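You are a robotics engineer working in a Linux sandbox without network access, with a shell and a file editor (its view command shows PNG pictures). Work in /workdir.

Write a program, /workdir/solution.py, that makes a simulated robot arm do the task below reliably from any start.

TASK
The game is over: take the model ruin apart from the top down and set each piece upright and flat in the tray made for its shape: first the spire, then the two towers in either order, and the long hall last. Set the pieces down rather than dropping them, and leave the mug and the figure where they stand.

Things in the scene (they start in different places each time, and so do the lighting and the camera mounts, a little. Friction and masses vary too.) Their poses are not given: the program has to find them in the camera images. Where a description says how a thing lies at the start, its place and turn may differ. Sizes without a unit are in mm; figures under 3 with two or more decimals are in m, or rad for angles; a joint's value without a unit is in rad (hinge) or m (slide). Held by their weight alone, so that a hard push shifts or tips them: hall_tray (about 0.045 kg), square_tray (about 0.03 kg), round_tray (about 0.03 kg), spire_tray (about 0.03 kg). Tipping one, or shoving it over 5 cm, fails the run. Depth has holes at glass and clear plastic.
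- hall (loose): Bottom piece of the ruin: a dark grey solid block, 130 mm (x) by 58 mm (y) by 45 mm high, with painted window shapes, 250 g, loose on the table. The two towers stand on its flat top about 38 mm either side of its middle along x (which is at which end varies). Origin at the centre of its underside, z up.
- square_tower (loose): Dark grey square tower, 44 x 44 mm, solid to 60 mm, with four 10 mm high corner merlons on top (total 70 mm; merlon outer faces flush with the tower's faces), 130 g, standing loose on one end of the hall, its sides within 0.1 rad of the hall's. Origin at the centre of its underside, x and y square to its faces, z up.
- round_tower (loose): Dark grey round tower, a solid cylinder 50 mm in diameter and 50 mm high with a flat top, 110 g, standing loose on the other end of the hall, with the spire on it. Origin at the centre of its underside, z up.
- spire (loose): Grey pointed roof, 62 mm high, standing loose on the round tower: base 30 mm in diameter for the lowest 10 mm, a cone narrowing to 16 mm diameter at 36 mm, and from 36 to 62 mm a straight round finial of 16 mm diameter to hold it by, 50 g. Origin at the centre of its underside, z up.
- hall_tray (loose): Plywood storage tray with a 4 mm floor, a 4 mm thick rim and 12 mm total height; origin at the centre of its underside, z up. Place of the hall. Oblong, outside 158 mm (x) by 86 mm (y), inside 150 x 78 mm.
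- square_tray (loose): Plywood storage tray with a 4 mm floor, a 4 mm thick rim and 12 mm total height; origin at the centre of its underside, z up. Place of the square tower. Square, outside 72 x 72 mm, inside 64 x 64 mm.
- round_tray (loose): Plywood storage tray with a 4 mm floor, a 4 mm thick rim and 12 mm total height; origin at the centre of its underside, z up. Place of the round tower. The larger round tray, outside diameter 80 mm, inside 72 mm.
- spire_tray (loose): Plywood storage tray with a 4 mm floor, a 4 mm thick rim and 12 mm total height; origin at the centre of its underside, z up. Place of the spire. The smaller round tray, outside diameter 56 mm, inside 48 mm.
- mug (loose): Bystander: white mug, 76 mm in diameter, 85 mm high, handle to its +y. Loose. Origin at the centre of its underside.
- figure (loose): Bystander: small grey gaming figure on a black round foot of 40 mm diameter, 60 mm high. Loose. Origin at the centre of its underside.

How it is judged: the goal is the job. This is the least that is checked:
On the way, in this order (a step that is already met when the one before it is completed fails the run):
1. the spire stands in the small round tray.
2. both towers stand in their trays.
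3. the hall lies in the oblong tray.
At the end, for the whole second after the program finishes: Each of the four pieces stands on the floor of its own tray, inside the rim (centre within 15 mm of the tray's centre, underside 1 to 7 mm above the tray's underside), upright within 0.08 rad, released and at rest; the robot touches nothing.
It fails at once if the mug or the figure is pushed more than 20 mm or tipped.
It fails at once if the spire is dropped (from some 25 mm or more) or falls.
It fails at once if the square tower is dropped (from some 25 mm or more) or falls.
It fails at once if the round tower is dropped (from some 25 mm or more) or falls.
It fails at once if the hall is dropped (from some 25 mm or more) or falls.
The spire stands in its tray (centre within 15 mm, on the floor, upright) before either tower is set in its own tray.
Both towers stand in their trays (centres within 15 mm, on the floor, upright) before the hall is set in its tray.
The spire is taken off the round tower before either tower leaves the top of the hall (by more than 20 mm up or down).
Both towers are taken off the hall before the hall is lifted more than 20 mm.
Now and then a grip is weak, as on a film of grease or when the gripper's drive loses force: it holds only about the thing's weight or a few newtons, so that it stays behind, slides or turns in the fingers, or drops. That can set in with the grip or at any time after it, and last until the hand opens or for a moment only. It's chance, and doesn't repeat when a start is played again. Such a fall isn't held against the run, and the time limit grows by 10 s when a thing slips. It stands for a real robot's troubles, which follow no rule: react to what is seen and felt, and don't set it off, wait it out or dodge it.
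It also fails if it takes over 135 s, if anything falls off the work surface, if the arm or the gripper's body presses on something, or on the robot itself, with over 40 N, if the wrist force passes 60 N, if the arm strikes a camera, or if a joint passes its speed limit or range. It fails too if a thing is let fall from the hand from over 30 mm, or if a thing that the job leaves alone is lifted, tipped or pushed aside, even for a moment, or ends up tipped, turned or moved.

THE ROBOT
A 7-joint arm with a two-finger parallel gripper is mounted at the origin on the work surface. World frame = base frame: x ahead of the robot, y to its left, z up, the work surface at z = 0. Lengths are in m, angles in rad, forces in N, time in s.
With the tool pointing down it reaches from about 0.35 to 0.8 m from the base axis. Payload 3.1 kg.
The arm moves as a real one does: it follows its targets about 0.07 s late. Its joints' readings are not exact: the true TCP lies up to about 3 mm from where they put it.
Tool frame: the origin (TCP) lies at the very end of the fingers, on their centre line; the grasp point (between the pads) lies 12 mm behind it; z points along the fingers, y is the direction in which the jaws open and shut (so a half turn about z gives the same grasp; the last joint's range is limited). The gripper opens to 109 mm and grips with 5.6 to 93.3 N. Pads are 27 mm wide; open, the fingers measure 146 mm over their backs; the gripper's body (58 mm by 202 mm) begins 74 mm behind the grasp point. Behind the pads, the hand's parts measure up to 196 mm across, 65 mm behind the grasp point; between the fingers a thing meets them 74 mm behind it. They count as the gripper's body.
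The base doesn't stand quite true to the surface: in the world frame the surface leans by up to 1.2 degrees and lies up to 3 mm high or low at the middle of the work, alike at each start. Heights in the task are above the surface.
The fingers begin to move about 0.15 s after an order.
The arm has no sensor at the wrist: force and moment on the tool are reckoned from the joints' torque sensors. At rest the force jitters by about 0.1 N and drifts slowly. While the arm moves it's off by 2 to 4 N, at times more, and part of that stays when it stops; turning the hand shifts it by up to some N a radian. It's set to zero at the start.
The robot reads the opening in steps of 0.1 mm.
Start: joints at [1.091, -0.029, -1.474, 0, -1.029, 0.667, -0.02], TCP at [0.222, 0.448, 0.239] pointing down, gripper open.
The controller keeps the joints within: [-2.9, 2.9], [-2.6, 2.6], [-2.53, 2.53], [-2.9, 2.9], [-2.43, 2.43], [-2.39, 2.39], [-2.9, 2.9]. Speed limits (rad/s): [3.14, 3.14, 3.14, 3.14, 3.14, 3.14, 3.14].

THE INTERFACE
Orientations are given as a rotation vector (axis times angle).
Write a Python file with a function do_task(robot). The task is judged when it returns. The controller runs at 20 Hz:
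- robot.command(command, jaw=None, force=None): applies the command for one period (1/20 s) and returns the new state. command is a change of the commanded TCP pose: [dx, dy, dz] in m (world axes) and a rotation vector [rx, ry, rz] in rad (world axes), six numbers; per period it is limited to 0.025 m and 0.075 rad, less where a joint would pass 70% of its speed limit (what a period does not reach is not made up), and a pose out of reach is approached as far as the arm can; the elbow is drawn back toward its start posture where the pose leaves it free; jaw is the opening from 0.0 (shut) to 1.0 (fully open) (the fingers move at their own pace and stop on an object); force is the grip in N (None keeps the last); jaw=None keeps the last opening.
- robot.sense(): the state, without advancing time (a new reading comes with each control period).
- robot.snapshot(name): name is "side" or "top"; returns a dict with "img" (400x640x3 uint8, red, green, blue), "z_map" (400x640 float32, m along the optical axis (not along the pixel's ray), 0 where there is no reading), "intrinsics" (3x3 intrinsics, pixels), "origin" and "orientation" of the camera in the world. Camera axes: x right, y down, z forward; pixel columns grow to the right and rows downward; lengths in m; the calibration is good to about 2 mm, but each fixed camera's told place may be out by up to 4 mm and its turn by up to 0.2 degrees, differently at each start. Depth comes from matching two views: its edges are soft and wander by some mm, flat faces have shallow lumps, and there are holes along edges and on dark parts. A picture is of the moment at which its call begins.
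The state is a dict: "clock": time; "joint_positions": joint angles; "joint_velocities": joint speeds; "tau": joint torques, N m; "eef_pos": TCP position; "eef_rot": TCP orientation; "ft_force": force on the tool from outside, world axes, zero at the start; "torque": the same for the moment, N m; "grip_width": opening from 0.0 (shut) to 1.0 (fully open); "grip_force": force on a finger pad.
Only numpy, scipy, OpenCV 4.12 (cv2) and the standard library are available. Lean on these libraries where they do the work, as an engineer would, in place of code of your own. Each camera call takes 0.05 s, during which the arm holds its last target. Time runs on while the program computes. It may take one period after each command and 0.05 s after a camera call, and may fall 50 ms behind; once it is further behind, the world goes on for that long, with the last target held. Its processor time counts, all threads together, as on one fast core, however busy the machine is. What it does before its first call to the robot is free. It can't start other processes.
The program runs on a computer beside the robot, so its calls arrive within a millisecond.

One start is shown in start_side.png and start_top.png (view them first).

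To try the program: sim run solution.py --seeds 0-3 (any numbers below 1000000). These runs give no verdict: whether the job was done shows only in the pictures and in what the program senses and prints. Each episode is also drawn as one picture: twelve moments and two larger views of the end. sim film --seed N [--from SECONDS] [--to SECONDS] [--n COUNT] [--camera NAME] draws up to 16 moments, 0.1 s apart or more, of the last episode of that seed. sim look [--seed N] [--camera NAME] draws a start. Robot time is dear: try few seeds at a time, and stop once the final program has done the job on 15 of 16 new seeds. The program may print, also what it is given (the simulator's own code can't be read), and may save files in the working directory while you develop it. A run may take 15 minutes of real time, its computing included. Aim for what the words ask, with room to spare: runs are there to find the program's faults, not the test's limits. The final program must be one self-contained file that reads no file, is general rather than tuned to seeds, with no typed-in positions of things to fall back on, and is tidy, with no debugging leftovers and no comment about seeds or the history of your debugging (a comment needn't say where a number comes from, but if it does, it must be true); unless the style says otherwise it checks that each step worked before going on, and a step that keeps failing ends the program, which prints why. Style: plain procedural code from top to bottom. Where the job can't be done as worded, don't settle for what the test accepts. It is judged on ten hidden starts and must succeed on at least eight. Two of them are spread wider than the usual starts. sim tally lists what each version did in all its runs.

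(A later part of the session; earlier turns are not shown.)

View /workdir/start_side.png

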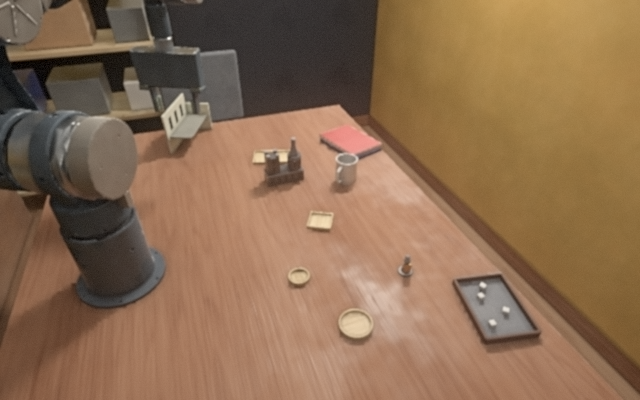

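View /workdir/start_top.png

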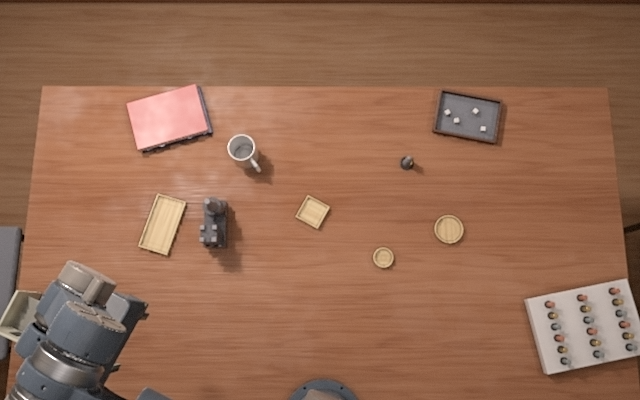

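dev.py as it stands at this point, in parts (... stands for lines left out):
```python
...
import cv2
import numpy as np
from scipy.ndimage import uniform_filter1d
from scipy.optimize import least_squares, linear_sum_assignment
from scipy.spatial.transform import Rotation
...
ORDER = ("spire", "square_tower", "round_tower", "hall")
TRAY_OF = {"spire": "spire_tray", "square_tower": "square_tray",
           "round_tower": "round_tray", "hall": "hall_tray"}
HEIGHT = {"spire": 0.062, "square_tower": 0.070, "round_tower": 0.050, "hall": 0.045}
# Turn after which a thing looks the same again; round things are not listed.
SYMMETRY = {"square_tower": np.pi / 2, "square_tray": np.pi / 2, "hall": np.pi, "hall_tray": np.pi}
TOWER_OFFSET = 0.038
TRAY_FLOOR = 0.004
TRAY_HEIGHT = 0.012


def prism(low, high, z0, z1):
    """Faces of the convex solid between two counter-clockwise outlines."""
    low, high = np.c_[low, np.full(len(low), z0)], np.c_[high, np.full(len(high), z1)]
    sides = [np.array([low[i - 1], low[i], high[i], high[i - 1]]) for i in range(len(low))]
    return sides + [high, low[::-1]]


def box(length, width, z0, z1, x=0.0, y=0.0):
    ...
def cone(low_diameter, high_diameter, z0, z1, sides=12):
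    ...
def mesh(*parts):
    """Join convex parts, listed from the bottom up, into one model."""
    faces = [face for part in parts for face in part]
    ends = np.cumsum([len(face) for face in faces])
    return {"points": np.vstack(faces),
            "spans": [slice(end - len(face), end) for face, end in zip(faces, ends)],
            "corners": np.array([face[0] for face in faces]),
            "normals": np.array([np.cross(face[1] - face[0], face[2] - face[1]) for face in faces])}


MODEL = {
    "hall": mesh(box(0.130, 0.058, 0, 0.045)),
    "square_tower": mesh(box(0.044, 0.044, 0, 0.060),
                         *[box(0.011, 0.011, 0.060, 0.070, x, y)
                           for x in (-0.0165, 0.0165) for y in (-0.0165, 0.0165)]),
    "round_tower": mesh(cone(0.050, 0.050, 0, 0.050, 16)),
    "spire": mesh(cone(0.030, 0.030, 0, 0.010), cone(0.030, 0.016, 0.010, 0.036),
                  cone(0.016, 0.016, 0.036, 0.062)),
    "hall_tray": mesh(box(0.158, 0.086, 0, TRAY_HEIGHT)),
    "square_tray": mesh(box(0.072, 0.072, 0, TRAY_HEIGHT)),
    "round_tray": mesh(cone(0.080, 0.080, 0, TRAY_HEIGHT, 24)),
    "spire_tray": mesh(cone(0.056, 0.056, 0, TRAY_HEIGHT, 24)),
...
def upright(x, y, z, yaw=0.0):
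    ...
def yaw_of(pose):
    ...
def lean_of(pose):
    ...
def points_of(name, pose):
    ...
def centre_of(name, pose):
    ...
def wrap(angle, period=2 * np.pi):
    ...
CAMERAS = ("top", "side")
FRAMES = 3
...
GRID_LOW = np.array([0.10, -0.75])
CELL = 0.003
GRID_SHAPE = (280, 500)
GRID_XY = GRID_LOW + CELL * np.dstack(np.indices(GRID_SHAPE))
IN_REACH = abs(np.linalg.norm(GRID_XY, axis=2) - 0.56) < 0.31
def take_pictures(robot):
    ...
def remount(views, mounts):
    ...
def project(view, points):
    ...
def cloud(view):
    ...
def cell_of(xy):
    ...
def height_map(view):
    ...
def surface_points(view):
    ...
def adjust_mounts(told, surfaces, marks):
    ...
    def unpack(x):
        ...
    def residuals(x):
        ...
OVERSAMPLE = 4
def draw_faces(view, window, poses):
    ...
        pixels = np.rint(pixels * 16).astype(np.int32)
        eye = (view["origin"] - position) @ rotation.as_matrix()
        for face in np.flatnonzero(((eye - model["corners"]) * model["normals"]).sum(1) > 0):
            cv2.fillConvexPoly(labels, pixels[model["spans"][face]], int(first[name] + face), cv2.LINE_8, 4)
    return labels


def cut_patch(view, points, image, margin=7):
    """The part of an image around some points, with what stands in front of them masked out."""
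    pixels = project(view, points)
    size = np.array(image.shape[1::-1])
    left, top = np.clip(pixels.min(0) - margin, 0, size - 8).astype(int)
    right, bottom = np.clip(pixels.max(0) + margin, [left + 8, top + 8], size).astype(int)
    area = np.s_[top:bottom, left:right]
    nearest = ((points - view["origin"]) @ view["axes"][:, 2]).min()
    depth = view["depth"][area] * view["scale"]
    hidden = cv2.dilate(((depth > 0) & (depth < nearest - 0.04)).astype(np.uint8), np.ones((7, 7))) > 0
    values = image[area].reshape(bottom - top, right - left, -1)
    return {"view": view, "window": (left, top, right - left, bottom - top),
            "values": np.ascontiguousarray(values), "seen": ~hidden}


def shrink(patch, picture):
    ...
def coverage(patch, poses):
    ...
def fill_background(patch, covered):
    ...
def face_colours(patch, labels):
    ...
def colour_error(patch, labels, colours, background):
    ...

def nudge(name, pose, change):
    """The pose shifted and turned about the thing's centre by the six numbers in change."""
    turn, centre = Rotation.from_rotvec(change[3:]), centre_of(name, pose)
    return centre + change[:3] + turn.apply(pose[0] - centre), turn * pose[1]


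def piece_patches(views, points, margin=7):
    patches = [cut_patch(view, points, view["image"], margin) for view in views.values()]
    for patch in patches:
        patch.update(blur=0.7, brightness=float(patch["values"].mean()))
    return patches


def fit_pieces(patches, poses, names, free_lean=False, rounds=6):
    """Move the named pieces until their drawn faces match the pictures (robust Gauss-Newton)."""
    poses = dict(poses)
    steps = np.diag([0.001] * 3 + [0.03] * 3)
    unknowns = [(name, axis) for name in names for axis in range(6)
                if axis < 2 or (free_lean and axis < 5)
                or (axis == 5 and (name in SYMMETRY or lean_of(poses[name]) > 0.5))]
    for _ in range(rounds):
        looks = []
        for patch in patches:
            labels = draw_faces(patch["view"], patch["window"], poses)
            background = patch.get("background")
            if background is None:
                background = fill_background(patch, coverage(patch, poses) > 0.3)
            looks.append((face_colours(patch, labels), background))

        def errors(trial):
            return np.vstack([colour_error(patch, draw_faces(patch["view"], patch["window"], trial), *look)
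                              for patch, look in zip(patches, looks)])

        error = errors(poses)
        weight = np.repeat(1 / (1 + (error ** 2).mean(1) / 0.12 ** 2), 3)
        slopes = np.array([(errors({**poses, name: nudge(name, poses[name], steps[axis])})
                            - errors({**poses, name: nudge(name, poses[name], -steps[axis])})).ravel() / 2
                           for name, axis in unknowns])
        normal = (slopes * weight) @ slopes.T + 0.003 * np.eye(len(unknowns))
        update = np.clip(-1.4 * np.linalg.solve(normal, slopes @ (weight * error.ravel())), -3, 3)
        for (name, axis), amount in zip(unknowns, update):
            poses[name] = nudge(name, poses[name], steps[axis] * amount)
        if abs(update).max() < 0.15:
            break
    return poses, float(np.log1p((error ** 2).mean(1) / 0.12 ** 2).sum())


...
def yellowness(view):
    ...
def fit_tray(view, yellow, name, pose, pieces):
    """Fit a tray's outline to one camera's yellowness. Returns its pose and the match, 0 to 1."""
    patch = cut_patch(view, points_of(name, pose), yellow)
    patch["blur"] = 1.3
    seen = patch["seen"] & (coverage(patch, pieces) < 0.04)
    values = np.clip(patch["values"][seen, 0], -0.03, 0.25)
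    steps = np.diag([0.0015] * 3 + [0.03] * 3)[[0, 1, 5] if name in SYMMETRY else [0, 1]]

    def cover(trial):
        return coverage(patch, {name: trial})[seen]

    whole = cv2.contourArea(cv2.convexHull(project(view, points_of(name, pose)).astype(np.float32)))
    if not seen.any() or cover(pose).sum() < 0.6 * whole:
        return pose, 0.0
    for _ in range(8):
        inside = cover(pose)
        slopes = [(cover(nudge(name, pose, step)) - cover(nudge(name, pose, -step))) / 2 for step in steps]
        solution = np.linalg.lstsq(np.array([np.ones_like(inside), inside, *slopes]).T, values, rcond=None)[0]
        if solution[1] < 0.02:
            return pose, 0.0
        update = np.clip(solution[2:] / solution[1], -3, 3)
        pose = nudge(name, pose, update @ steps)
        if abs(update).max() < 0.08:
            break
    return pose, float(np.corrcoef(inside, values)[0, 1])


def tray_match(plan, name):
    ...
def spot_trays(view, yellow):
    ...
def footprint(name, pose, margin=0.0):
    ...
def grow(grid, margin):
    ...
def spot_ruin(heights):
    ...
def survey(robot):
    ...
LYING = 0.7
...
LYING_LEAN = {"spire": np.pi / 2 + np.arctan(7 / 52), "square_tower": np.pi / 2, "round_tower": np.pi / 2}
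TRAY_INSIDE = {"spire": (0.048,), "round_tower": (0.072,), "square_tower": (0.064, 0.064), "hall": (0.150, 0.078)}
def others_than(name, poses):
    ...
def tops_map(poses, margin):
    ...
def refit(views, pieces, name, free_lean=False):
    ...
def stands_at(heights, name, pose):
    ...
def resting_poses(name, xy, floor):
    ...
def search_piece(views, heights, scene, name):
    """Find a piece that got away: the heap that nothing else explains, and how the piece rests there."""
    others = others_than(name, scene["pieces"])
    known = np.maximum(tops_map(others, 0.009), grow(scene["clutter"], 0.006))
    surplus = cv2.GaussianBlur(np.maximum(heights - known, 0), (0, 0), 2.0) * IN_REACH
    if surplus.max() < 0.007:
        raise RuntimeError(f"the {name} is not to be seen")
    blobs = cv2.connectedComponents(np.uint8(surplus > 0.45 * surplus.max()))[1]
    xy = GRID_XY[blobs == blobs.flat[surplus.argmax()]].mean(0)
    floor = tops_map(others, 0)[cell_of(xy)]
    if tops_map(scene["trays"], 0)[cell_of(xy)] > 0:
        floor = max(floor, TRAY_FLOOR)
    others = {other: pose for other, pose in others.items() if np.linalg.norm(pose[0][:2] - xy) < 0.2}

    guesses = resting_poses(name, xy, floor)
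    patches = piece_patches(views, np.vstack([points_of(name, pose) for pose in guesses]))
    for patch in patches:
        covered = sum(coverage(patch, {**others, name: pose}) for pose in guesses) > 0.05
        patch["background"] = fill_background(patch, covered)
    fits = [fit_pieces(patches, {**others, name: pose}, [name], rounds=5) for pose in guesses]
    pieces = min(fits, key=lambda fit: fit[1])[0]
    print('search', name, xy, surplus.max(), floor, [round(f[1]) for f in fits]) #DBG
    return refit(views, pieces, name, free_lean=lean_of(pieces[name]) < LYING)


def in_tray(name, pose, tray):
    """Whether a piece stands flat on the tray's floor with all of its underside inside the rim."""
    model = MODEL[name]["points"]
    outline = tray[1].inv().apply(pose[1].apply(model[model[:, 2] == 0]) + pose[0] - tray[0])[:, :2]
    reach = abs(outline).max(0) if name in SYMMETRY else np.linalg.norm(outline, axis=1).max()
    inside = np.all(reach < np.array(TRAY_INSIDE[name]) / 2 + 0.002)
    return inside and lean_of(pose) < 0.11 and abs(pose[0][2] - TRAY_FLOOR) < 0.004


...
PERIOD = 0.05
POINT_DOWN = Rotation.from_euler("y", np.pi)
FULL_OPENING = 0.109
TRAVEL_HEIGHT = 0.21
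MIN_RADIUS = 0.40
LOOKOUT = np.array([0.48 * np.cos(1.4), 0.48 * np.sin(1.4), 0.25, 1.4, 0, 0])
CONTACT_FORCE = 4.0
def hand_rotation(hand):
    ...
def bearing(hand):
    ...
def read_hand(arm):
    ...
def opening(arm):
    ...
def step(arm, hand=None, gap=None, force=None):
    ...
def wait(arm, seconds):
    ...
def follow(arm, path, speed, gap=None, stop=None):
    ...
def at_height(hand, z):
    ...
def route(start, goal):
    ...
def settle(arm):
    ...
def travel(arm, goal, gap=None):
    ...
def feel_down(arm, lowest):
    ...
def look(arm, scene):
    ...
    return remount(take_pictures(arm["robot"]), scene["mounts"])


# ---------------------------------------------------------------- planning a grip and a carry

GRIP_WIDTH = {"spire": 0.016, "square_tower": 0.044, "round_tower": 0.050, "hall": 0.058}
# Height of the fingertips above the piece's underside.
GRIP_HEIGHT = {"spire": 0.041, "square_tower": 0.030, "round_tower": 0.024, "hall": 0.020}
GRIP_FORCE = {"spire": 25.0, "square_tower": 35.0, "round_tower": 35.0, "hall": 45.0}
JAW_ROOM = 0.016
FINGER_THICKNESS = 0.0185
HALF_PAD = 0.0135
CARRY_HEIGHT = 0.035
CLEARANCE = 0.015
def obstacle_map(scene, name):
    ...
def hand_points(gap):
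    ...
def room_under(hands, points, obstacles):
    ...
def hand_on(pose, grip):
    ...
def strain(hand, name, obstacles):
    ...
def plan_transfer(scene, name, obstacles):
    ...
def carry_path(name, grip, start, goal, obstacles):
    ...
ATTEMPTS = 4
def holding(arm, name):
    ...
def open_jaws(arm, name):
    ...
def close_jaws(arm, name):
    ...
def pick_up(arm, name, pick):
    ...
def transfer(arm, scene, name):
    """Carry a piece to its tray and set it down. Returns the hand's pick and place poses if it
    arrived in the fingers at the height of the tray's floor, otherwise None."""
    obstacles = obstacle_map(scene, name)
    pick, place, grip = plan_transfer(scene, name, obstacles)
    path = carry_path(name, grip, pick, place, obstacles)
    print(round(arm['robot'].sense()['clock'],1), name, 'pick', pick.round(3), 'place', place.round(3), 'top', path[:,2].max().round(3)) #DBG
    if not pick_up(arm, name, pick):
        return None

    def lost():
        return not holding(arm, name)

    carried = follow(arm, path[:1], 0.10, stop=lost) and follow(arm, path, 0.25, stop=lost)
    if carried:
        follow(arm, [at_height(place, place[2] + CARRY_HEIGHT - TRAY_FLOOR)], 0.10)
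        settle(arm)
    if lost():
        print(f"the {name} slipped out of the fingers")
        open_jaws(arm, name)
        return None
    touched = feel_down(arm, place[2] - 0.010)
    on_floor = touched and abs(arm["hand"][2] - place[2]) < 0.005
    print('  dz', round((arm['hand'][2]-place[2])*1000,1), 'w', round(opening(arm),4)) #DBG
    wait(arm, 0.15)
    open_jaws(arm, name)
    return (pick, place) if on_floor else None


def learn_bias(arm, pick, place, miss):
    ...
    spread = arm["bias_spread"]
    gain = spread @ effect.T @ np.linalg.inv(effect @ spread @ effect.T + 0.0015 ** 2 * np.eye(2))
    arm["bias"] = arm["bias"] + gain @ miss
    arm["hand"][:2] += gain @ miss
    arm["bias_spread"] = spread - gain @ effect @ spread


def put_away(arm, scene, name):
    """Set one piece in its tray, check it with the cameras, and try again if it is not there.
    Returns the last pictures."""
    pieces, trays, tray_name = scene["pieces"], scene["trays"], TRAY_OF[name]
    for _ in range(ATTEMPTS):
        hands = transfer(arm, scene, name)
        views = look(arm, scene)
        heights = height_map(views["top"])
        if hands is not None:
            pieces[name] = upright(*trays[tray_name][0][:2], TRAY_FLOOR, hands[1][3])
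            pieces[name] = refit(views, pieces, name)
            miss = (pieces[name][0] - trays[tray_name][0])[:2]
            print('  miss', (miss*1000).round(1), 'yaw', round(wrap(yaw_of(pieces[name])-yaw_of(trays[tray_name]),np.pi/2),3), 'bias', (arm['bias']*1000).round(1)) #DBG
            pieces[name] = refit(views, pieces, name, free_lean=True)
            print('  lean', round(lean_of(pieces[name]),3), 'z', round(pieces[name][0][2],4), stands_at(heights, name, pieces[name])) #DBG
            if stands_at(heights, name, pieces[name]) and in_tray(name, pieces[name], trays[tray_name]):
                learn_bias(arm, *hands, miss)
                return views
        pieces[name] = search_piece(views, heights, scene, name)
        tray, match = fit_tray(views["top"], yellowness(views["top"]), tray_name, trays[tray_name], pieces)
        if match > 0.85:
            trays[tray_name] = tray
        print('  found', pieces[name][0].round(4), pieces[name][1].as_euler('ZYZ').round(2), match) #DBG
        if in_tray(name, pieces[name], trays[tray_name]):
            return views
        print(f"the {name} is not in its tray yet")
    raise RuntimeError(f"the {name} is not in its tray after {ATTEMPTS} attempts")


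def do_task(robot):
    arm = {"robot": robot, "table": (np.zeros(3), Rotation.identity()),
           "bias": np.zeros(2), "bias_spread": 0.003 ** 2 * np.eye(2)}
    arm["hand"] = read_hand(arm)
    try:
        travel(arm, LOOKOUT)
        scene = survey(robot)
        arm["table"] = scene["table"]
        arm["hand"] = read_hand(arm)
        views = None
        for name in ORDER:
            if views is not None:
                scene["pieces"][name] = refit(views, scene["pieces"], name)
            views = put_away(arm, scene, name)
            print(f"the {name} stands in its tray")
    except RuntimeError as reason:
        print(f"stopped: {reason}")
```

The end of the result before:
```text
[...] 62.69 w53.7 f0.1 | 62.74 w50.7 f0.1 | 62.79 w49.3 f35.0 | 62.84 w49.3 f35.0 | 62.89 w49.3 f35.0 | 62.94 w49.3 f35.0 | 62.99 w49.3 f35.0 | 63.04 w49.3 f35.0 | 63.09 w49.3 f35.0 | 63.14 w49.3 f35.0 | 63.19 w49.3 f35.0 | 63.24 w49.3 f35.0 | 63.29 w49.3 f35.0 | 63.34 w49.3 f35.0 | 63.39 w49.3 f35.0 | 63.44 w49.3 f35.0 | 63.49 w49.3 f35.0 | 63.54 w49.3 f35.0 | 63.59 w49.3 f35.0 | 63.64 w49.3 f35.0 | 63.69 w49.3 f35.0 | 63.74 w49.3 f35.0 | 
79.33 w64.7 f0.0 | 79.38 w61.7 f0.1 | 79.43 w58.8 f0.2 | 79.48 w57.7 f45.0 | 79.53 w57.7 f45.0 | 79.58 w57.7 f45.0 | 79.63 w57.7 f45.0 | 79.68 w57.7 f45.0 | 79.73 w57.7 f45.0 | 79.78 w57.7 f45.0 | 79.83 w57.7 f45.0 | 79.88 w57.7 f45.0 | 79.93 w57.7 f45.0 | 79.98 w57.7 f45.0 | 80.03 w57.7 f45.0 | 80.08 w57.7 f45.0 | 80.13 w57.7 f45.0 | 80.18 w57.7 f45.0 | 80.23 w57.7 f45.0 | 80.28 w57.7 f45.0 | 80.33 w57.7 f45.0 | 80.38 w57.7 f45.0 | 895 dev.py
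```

```bash
cd /workdir; rm data/r013*; cat > t3.py <<'E'
import pickle,sys,numpy as np,cv2
import dev as S, t1
t1.S=S
log,shots=pickle.load(open(sys.argv[1],'rb'))
class Rb:
    def __init__(s): s.i=-1
    def snapshot(s,c): s.i+=1; assert shots[s.i][0]==c; return shots[s.i][1]
r=Rb();sc=S.survey(r)
L=[S.remount(S.take_pictures(r),sc['mounts']) for _ in range(len(shots)//6-1)]
v=L[-1];rows=[]
for n in S.ORDER:
    tr=sc['trays'][S.TRAY_OF[n]];p0=S.upright(*tr[0][:2],.004,S.yaw_of(tr));row=[]
    for vv in (v,{'top':v['top']},{'side':v['side']}):
        p=S.refit(vv,{n:p0},n);print(n,list(vv),((p[0]-tr[0])*1000).round(1))
    p=S.refit(v,{n:p0},n);q=S.refit(v,{n:p},n,True);print('   free',((q[0]-tr[0])*1000).round(1),q[1].apply([0,0,1]).round(3))
    for P in(p,q):
        for c in v: row.append(t1.overlay(v[c],{n:P},S.centre_of(n,p)[None],size=(64,56)))
    rows.append(np.hstack(row))
cv2.imwrite('d.png',cv2.resize(np.vstack(rows),None,fx=1.5,fy=1.5))
cv2.imwrite('e.png',np.hstack([L[0][c]['image'][...,::-1] for c in v]))
E
python3 t3.py data/r012_5538.pkl; grep -c '^def ' dev.py; grep '^def ' dev.py | sort | uniq -d
```

View /workdir/d.png

View /workdir/e.png

```text
spire ['top', 'side'] [2.8 4.3 4. ]
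spire ['top'] [3.2 6.5 4. ]
spire ['side'] [2.3 3.3 4. ]
   free [4.2 6.6 1.2] [-0.023 -0.008  1.   ]
square_tower ['top', 'side'] [ 1.4 -3.   4. ]
square_tower ['top'] [ 1.5 -1.1  4. ]
square_tower ['side'] [ 1.1 -3.5  4. ]
   free [ 1.1 -3.6  1. ] [0.015 0.03  0.999]
round_tower ['top', 'side'] [-0.1  5.6  4. ]
round_tower ['top'] [-0.3  5.6  4. ]
round_tower ['side'] [-0.   5.6  4. ]
   free [-0.8  5.9  4.2] [ 0.019 -0.018  1.   ]
hall ['top', 'side'] [-0.9  2.1  4. ]
hall ['top'] [0.2 2.3 4. ]
hall ['side'] [-2.  -2.8  4. ]
   free [-0.7  3.8  0.9] [ 0.002 -0.022  1.   ]
71
[ WARN:0@1.982] global loadsave.cpp:1063 imwrite_ Unsupported depth image for selected encoder is fallbacked to CV_8U.
```

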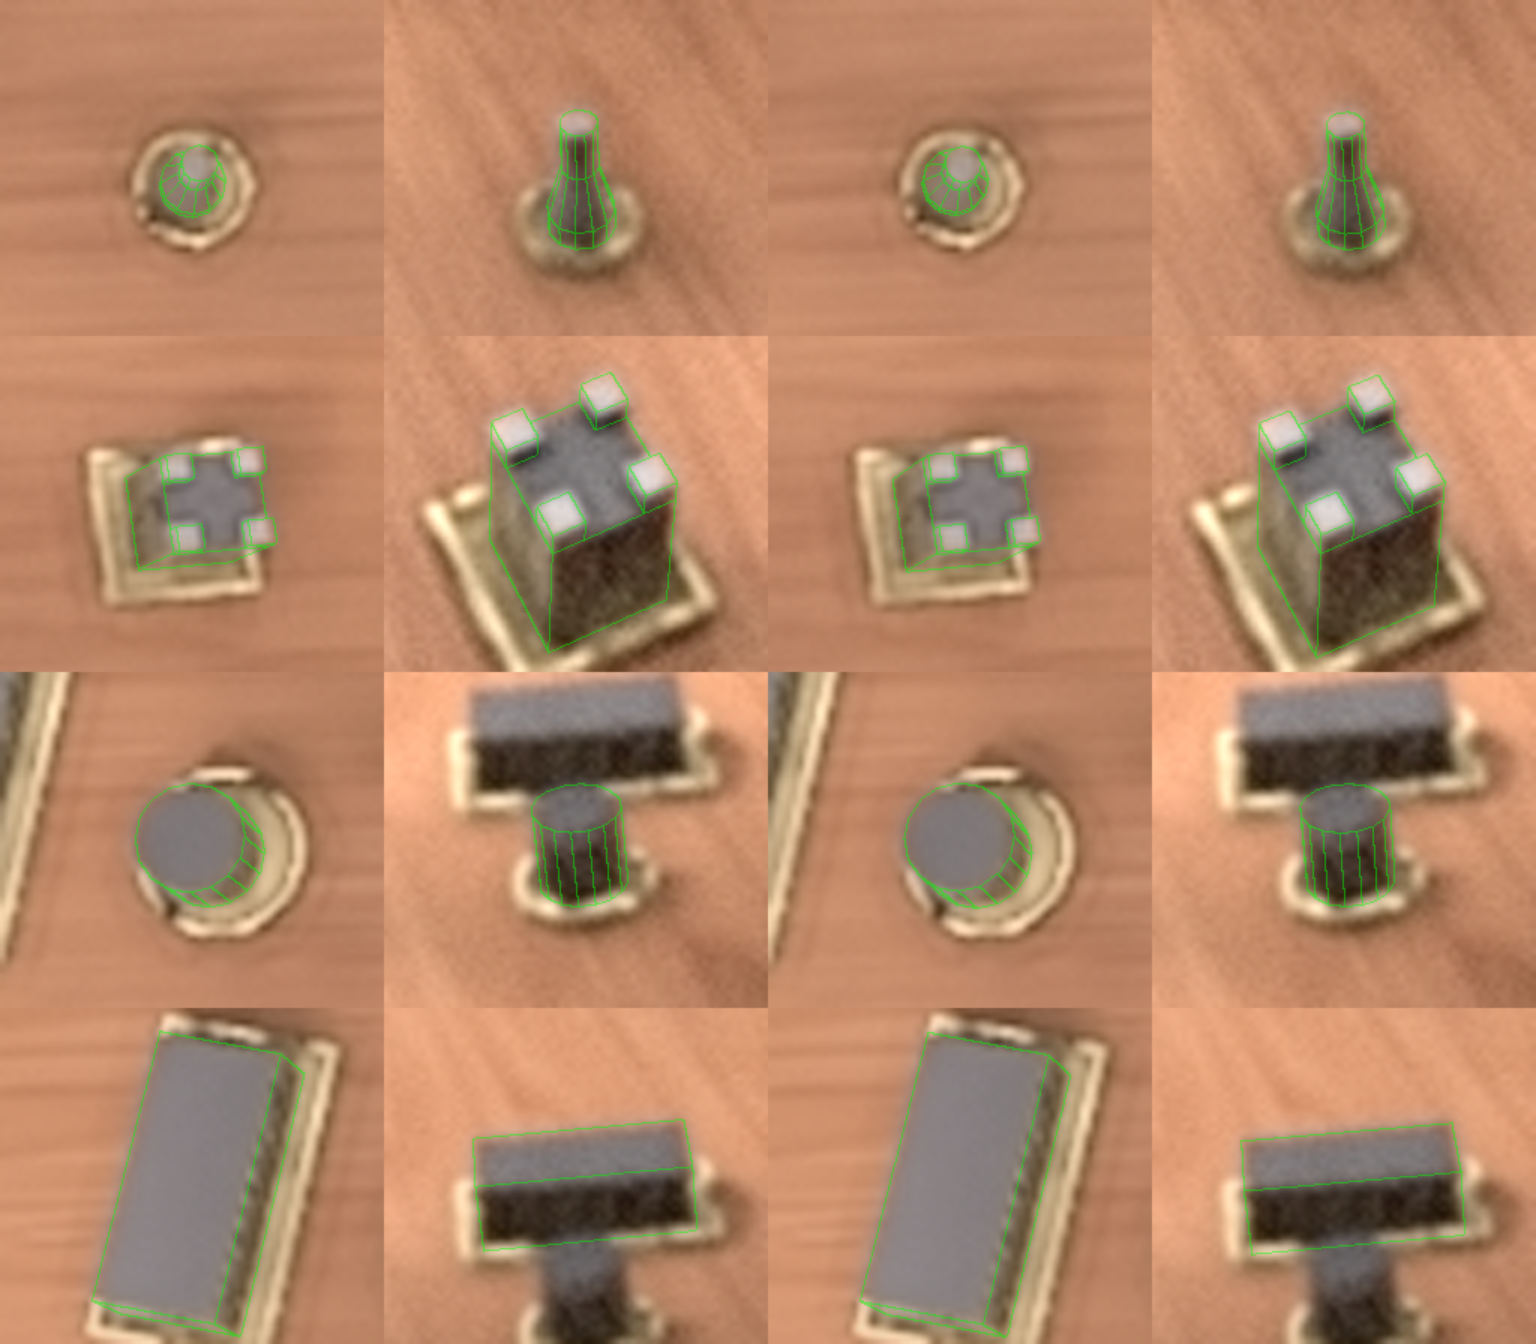

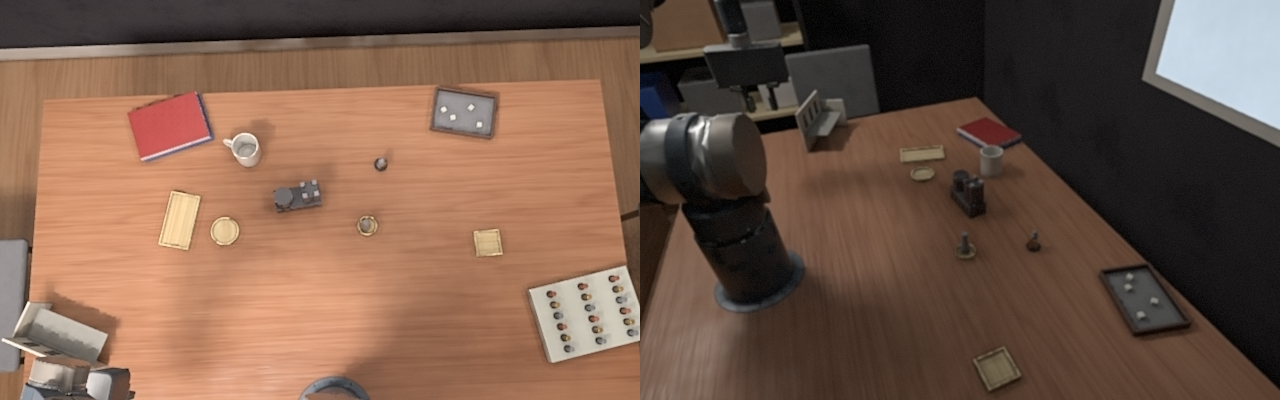

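```bash
cd /workdir; cat > t4.py <<'E'
import pickle,sys,numpy as np,cv2
import dev as S, t1
for z0 in (0,.004,.007,.010):
  S.MODEL.update(hall_tray=S.mesh(S.box(.158,.086,z0,.012)),square_tray=S.mesh(S.box(.072,.072,z0,.012)),round_tray=S.mesh(S.cone(.08,.08,z0,.012,24)),spire_tray=S.mesh(S.cone(.056,.056,z0,.012,24)))
  o=[]
  for i in range(12):
    d=pickle.load(open('data/g%02d.pkl'%i,'rb'));sc=S.survey(t1.Rb(d));P=sc['pieces'];v=S.remount(S.take_pictures(t1.Rb(d)),sc['mounts'])
    r=[]
    for n in('spire','square_tower'):
        a,b=[S.refit({c:v[c]},P,n)[0] for c in v];r+=list((a-b)[:2]*1000)
    o.append(r+[1000*(sc['table'][1].apply([.5,0,0])[2]+sc['table'][0][2])])
  print(z0,np.mean(o,0).round(1),np.std(o,0).round(1))
E
OMP_NUM_THREADS=1 python3 t4.py
```

```text
0 [1.5 6.9 0.8 3.1 2.9] [1.5 3.5 0.9 1.8 1.8]
0.004 [1.  4.3 0.3 1.1 2.4] [1.4 3.4 0.8 1.6 1.8]
0.007 [ 0.8  2.5  0.1 -0.5  2.1] [1.3 2.9 0.8 1.6 1.8]
0.01 [ 0.4  0.8 -0.2 -2.2  1.7] [1.3 3.1 0.9 1.6 1.8]
```

```bash
cd /workdir; python3 - <<'E'
s=open('dev.py').read()
def rep(a,b,n=1):
    global s
    assert s.count(a)>=1,a
    s=s.replace(a,b)
rep('''TRAY_HEIGHT = 0.012
''','''TRAY_HEIGHT = 0.012
# A tray's outer wall is too dark to show in hue below this height, so its model starts here.
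TRAY_SEEN_FROM = 0.007
''')
rep(', 0, TRAY_HEIGHT))',', TRAY_SEEN_FROM, TRAY_HEIGHT))');rep(', 0, TRAY_HEIGHT, 24',', TRAY_SEEN_FROM, TRAY_HEIGHT, 24')
rep('''    patches = [cut_patch(view, points, view["image"], margin) for view in views.values()]
    for patch in patches:
        patch.update(blur=0.7, brightness=float(patch["values"].mean()))
    return patches''','''    """Colour patches around some points. The side view counts less: it confuses height with distance."""
    patches = []
    for camera, view in views.items():
        patch = cut_patch(view, points, view["image"], blur=0.7)
        patch.update(brightness=float(patch["values"].mean()), weight=1.0 if camera == "top" else 0.35)
        patches.append(patch)
    return patches''')
rep('def piece_patches(views, points, margin=7)','def piece_patches(views, points)')
rep('def cut_patch(view, points, image, margin=7)','def cut_patch(view, points, image, blur, margin=7)')
rep('"seen": ~hidden}','"seen": ~hidden, "blur": blur}')
rep('''yellow)
    patch["blur"] = 1.3
''','''yellow, blur=1.3)
''')
rep('''        weight = np.repeat(1 / (1 + (error ** 2).mean(1) / 0.12 ** 2), 3)
''','''        misfit = (error ** 2).mean(1) / 0.12 ** 2
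        weight = np.repeat(trust / (1 + misfit), 3)
''')
rep('''    for _ in range(rounds):
''','''    trust = np.concatenate([np.full(patch["seen"].sum(), patch["weight"]) for patch in patches])
    for _ in range(rounds):
''')
rep('float(np.log1p((error ** 2).mean(1) / 0.12 ** 2).sum())','float(trust @ np.log1p(misfit))')
rep('''    return refit(views, pieces, name, free_lean=lean_of(pieces[name]) < LYING)
''','''    pose = refit(views, pieces, name)
    if lean_of(pose) < LYING:
        leaning = refit(views, {**others, name: pose}, name, free_lean=True)
        print('  lean', lean_of(leaning), leaning[0]) #DBG
        if lean_of(leaning) > 0.08:
            return leaning[0] + [0, 0, floor - points_of(name, leaning)[:, 2].min()], leaning[1]
    return pose
''')
a=s.index('def in_tray');b=s.index('# ------',a)
s=s[:a]+'''def room_in_tray(name, pose, tray):
    """Least gap between the underside of a standing piece and its tray's rim; negative if outside."""
    model = MODEL[name]["points"]
    outline = tray[1].inv().apply(pose[1].apply(model[model[:, 2] == 0]) + pose[0] - tray[0])[:, :2]
    reach = abs(outline).max(0) if name in SYMMETRY else np.linalg.norm(outline, axis=1).max()
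    return np.min(np.array(TRAY_INSIDE[name]) / 2 - reach)


'''+s[b:]
rep('"square_tower": 0.030, "round','"square_tower": 0.038, "round')
rep('''    """Carry a piece to its tray and set it down. Returns the hand's pick and place poses if it
    arrived in the fingers at the height of the tray's floor, otherwise None."""''','''    """Carry a piece to its tray and set it down.

    Returns None if it did not get there in the fingers. Otherwise returns the hand's pick and
    place poses and whether the piece was felt to land at the height of the tray's floor.
    """''')
rep('return (pick, place) if on_floor else None','return pick, place, on_floor')
a=s.index('def put_away');b=s.index('def do_task')
s=s[:a]+'''def put_away(arm, scene, name):
    """Set one piece in its tray, check it with the cameras, and try again if it is not there.

    Returns the last pictures.
    """
    pieces, trays, tray_name = scene["pieces"], scene["trays"], TRAY_OF[name]
    for _ in range(ATTEMPTS):
        delivery = transfer(arm, scene, name)
        views = look(arm, scene)
        heights = height_map(views["top"])
        if delivery is not None:
            pick, place, on_floor = delivery
            pieces[name] = upright(*trays[tray_name][0][:2], TRAY_FLOOR, yaw_of(trays[tray_name]))
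            pieces[name] = refit(views, pieces, name)
            miss = (pieces[name][0] - trays[tray_name][0])[:2]
            print('  miss', (miss*1000).round(1), 'room', round(1000*room_in_tray(name, pieces[name], trays[tray_name]),1), 'bias', (arm['bias']*1000).round(1)) #DBG
            if stands_at(heights, name, pieces[name]) and np.linalg.norm(miss) < 0.015:
                learn_bias(arm, pick, place, miss)
                if on_floor and room_in_tray(name, pieces[name], trays[tray_name]) > -0.003:
                    return views

        # Without the feel of the floor, the pictures alone must show it well inside the rim.
        pieces[name] = search_piece(views, heights, scene, name)
        tray, match = fit_tray(views["top"], yellowness(views["top"]), tray_name, trays[tray_name], pieces)
        if match > 0.85:
            trays[tray_name] = tray
        print('  found', pieces[name][0].round(4), pieces[name][1].as_euler('ZYZ').round(2), match) #DBG
        if lean_of(pieces[name]) < 0.08 and room_in_tray(name, pieces[name], trays[tray_name]) > 0.003:
            return views
        print(f"the {name} is not in its tray yet")
    raise RuntimeError(f"the {name} is not in its tray after {ATTEMPTS} attempts")


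'''+s[b:]
open('dev.py','w').write(s)
E
cat > harness.txt <<'E'


import pickle, os, time, warnings
warnings.simplefilter('ignore')
_do=do_task
class Spy:
    def __init__(s,r): s.r=r;s.log=[];s.shots=[];s.jaw=1;s.f=0;s.low=0;s.was=False
    def sense(s): return s.r.sense()
    def snapshot(s,c):
        x=s.r.snapshot(c);s.shots.append((c,x));return x
    def command(s,c,jaw=None,force=None):
        x=s.r.command(c,jaw=jaw,force=force);s.log.append((x,jaw))
        if jaw is not None: s.jaw=jaw;s.was=False
        if force: s.f=force
        if s.jaw==0:
            ok=x['grip_force']>.8*s.f
            if s.was!=ok and (s.was or s.low): print('   GRIP t=%.2f f=%.1f w=%.1f'%(x['clock'],x['grip_force'],x['grip_width']*109),x['eef_pos'].round(3));s.low=not ok
            s.was=ok
        else: s.low=0
        return x
def do_task(robot):
    sp=Spy(robot)
    try: _do(sp)
    finally:
        f='data/r%d'%os.getpid();print('end',round(robot.sense()['clock'],1),f)
        pickle.dump(sp.log,open(f+'.log','wb'))
        for k in range(0,len(sp.shots),6): pickle.dump(sp.shots[k:k+6],open(f+'_%d.pkl'%(k//6),'wb'))
E
cat dev.py harness.txt > run.py; sim run run.py --seeds 2-7 | grep -v "stands in"
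```

```text
seed 2: ran (73.84 s, 1.14 s of it while the program computed)
  peaks (forces smoothed over 0.04 s; joint_speed as a share of its limit): {'wrist_N': 10.76, 'joint_speed': 0.5}
  printed:
    2.5 spire pick [0.424 0.351 0.136 0.393 0.    0.   ] place [ 0.614 -0.025  0.045  0.393  0.     0.   ] top 0.171
      contact [-1.3 -1.  -0.5 -0.6 -1.  -1.2  0.3  9.6] 0.0447 0.0424
      dz -0.3 w 0.0152
      miss [0.4 7. ] room 1.8 bias [0. 0.]
    18.8 square_tower pick [0.451 0.278 0.083 1.983 0.    0.   ] place [0.491 0.506 0.042 1.084 0.    0.   ] top 0.148
      contact [ 0.3 -0.1 -0.1 -0.5 -0.8 -0.6  0.5  8.6] 0.0418 0.0394
      dz -0.2 w 0.0437
      miss [7.2 1.6] room 4.1 bias [-1.9  4.7]
    34.5 round_tower pick [ 0.426  0.35   0.069 -0.     0.     0.   ] place [ 0.602 -0.4    0.028  0.     0.     0.   ] top 0.084
      contact [-0.1 -0.2 -0.5 -0.1 -0.3 -0.2  2.2  8.1] 0.0279 0.0254
      dz -0.1 w 0.0493
      miss [ 3.2 -1.2] room 7.3 bias [3.2 5.6]
    53.3 hall pick [ 0.437  0.315  0.02  -1.264  0.     0.   ] place [ 0.365 -0.279  0.024 -1.065  0.     0.   ] top 0.055
      contact [-3.4 -3.6 -3.1 -3.1 -2.9 -3.4 -3.3  0.9] 0.0247 0.023
      dz 0.7 w 0.0577
      miss [ 3.3 -0.5] room 7.2 bias [2.9 5. ]
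    end 72.4 data/r9927
seed 3: ran (74.24 s, 1.54 s of it while the program computed)
  peaks (forces smoothed over 0.04 s; joint_speed as a share of its limit): {'wrist_N': 9.14, 'joint_speed': 0.38}
  printed:
    2.4 spire pick [0.539 0.323 0.136 0.393 0.    0.   ] place [0.393 0.202 0.045 0.393 0.    0.   ] top 0.171
      contact [-1.8 -1.6 -2.1 -2.6 -2.7 -2.8 -1.7  4.9] 0.0444 0.0432
      dz -0.6 w 0.0153
      miss [1.7 0.4] room 7.1 bias [0. 0.]
    19.3 square_tower pick [0.51  0.254 0.083 1.219 0.    0.   ] place [ 0.527 -0.282  0.042  1.592  0.     0.   ] top 0.098
       GRIP t=25.32 f=23.8 w=43.8 [0.51  0.255 0.081]
       GRIP t=32.37 f=35.0 w=43.7 [ 0.527 -0.281  0.037]
      contact [ 0.6  0.4  0.4  0.  -0.1 -0.4 -0.3 25.2] 0.0342 0.033
      dz -7.8 w 0.0437
      miss [ 2.7 -1.6] room 7.1 bias [ 0.1 -0.2]
    search square_tower [ 0.52995455 -0.28189773] 0.061529595 0.004 [942, 1023, 1201, 984, 1389, 1413, 1451, 1340, 1436, 1397, 1450, 1561, 1475, 1356, 1405, 1403]
      lean 0.012616039444220408 [ 0.52852566 -0.28352665  0.00465367]
      found [ 0.5293 -0.2834  0.004 ] [0.01 0.   0.  ] 0.0
    37.8 round_tower pick [ 0.539  0.321  0.069 -0.393  0.     0.   ] place [ 0.402 -0.214  0.028 -0.393  0.     0.   ] top 0.084
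      contact [-3.1 -2.1 -2.7 -3.  -2.9 -2.5 -3.  16.2] 0.0265 0.0254
      dz -1.5 w 0.0493
      miss [ 1.7 -1.3] room 8.6 bias [2.3 0.5]
    55.6 hall pick [0.525 0.287 0.02  1.184 0.    0.   ] place [ 0.486  0.08   0.024 -0.817  0.     0.   ] top 0.101
      contact [-5.  -4.8 -4.8 -4.6 -4.  -3.7 -3.2  3.4] 0.0233 0.0222
      dz -0.7 w 0.0577
      miss [1.7 1.7] room 7.3 bias [2.2 0.3]
    end 72.9 data/r9929
seed 4: ran (69.43 s, 1.02 s of it while the program computed)
  peaks (forces smoothed over 0.04 s; joint_speed as a share of its limit): {'wrist_N': 15.0, 'joint_speed': 0.35}
  printed:
    2.5 spire pick [0.365 0.311 0.136 0.    0.    0.   ] place [ 0.494 -0.259  0.045 -0.     0.     0.   ] top 0.151
      contact [1.3 1.2 1.1 1.5 1.2 1.  0.7 7.8] 0.0457 0.044
      dz 0.7 w 0.0153
      miss [1.6 2.3] room 5.9 bias [0. 0.]
    19.7 square_tower pick [0.295 0.301 0.083 0.145 0.    0.   ] place [ 0.504  0.339  0.042 -0.035  0.     0.   ] top 0.148
      contact [-2.7 -2.4 -2.  -2.1 -1.8 -1.6 -1.7 24.4] 0.0422 0.041
      dz 0.2 w 0.0437
      miss [ 1.1 -0.2] room 8.5 bias [0.  1.8]
    35.5 round_tower pick [0.366 0.31  0.069 0.393 0.    0.   ] place [0.548 0.114 0.028 0.393 0.    0.   ] top 0.084
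      contact [-0.8 -1.1 -1.  -0.8 -0.1 -0.1  1.1 10.5] 0.0283 0.0262
      dz 0.3 w 0.0493
      miss [1.8 1.8] room 8.3 bias [0.  1.7]
    51.0 hall pick [0.331 0.306 0.02  0.142 0.    0.   ] place [ 0.415 -0.104  0.024 -0.784  0.     0.   ] top 0.055
      contact [ 0.3  0.5  0.4 -0.1 -0.1  0.3  2.1 16.7] 0.0244 0.0222
      dz 0.4 w 0.0577
      miss [ 0.6 -1.2] room 8.6 bias [-0.7  1.9]
    end 68.0 data/r9930
seed 5: ran (75.52 s, 1.22 s of it while the program computed)
  peaks (forces smoothed over 0.04 s; joint_speed as a share of its limit): {'wrist_N': 13.7, 'joint_speed': 0.38}
  printed:
    2.6 spire pick [ 0.397 -0.265  0.136  0.393  0.     0.   ] place [0.55  0.442 0.045 0.393 0.    0.   ] top 0.151
      contact [-0.5 -0.5 -0.3 -0.1  0.2  0.4  1.  12.9] 0.0444 0.0432
      dz -0.6 w 0.0153
      miss [-3.4  1.8] room 4.9 bias [0. 0.]
    20.4 square_tower pick [ 0.435 -0.335  0.083 -0.96   0.     0.   ] place [ 0.624  0.04   0.042 -0.37   0.     0.   ] top 0.148
      contact [-1.  -0.5  0.1  0.5  0.4 -0.1  1.5 10.6] 0.0419 0.0394
      dz -0.1 w 0.0437
      miss [0.8 0.3] room 9.2 bias [-0.9  2.2]
    38.6 round_tower pick [ 0.398 -0.268  0.069 -0.393  0.     0.   ] place [ 0.479 -0.153  0.028 -0.393  0.     0.   ] top 0.084
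      contact [1.5 1.6 1.4 1.8 1.3 1.1 1.1 8.6] 0.0279 0.0262
      dz -0.1 w 0.0493
      miss [-0.4 -0.7] room 9.9 bias [-0.3  2.5]
    55.2 hall pick [ 0.416 -0.302  0.02  -1.039  0.     0.   ] place [ 0.361  0.241  0.024 -1.089  0.     0.   ] top 0.089
      contact [-0.5 -0.4 -0.4 -1.2 -1.8 -0.9  0.9  7.5] 0.0235 0.0214
      dz -0.5 w 0.0577
      miss [-0.   2.6] room 7.4 bias [-0.5  2.3]
    end 74.1 data/r9932
seed 6: ran (79.24 s, 1.04 s of it while the program computed)
  peaks (forces smoothed over 0.04 s; joint_speed as a share of its limit): {'wrist_N': 11.53, 'joint_speed': 0.37}
  printed:
    2.4 spire pick [ 0.387 -0.311  0.136 -0.393  0.     0.   ] place [ 0.675 -0.089  0.045 -0.393  0.     0.   ] top 0.151
       GRIP t=9.12 f=6.2 w=15.7 [ 0.387 -0.31   0.142]
    the grip on the spire is not firm
      contact [1.5 1.1 0.4 0.1 0.5 0.4 4.  9.3] 0.0449 0.0424
      dz -0.1 w 0.0153
      miss [-0.2  1. ] room 7.7 bias [0. 0.]
    21.4 square_tower pick [ 0.394 -0.388  0.083 -1.443  0.     0.   ] place [ 0.515 -0.165  0.042 -1.079  0.     0.   ] top 0.148
      contact [ 1.1  1.1  0.9  1.2  0.7  0.5  1.3 12.3] 0.0425 0.0402
      dz 0.5 w 0.0437
      miss [1.7 0.9] room 8.1 bias [0.3 0.6]
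    39.5 round_tower pick [ 0.387 -0.312  0.069  0.     0.     0.   ] place [0.639 0.291 0.028 0.    0.    0.   ] top 0.113
       GRIP t=46.51 f=17.7 w=49.5 [ 0.386 -0.312  0.075]
    the grip on the round_tower is not firm
      contact [ 0.1  0.6  0.2  0.3  0.8  0.1 -0.5 11.7] 0.029 0.0278
      dz 1.0 w 0.0493
      miss [-0.8  1.5] room 9.1 bias [1.7 0.5]
    59.4 hall pick [ 0.39  -0.352  0.02  -1.458  0.     0.   ] place [ 0.535  0.115  0.024 -0.398  0.     0.   ] top 0.109
      contact [-1.1 -1.2 -1.2 -1.7 -1.5 -1.6 -1.4 19.6] 0.0249 0.0238
      dz 0.9 w 0.0577
      miss [0.4 1.1] room 8.5 bias [1.1 1.3]
    end 77.9 data/r14472
seed 7: ran (70.56 s, 1.01 s of it while the program computed)
  peaks (forces smoothed over 0.04 s; joint_speed as a share of its limit): {'wrist_N': 11.17, 'joint_speed': 0.37}
  printed:
    2.5 spire pick [0.496 0.029 0.136 0.393 0.    0.   ] place [0.369 0.196 0.045 0.393 0.    0.   ] top 0.151
      contact [2.2 2.5 1.9 1.9 2.3 1.7 1.5 7.7] 0.0453 0.044
      dz 0.3 w 0.0153
      miss [-1.1  1.2] room 7.1 bias [0. 0.]
    17.4 square_tower pick [0.57  0.039 0.083 0.127 0.    0.   ] place [ 0.544 -0.28   0.042 -0.305  0.     0.   ] top 0.148
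      contact [-0.9 -0.8 -1.2 -1.2 -0.6 -0.3 -0.1  9.5] 0.042 0.0394
      dz -0.0 w 0.0437
      miss [ 2.4 -0.5] room 7.3 bias [-0.5  1.2]
    35.0 round_tower pick [ 0.494  0.03   0.069 -0.     0.     0.   ] place [ 0.47  -0.401  0.028  0.     0.     0.   ] top 0.113
      contact [-0.4 -0.7 -1.3 -0.9 -1.2 -1.9 -1.5  5. ] 0.028 0.0262
      dz -0.0 w 0.0493
      miss [2.3 1.1] room 8.3 bias [-0.6  0.8]
    52.8 hall pick [0.533 0.034 0.02  0.15  0.    0.   ] place [0.499 0.341 0.024 0.772 0.    0.   ] top 0.101
      contact [-1.9 -1.9 -1.6 -1.9 -1.5 -1.9  0.1  3.5] 0.0243 0.0222
      dz 0.3 w 0.0577
      miss [-2.4  1.7] room 6.5 bias [-0.6  1.1]
    end 69.2 data/r14594
seed 2 drawn, picture: /workdir/pics/film_21_2.png
seed 3 drawn, picture: /workdir/pics/film_21_3.png
seed 4 drawn, picture: /workdir/pics/film_21_4.png
seed 5 drawn, picture: /workdir/pics/film_21_5.png
seed 6 drawn, picture: /workdir/pics/film_21_6.png
seed 7 drawn, picture: /workdir/pics/film_21_7.png
6 run
```

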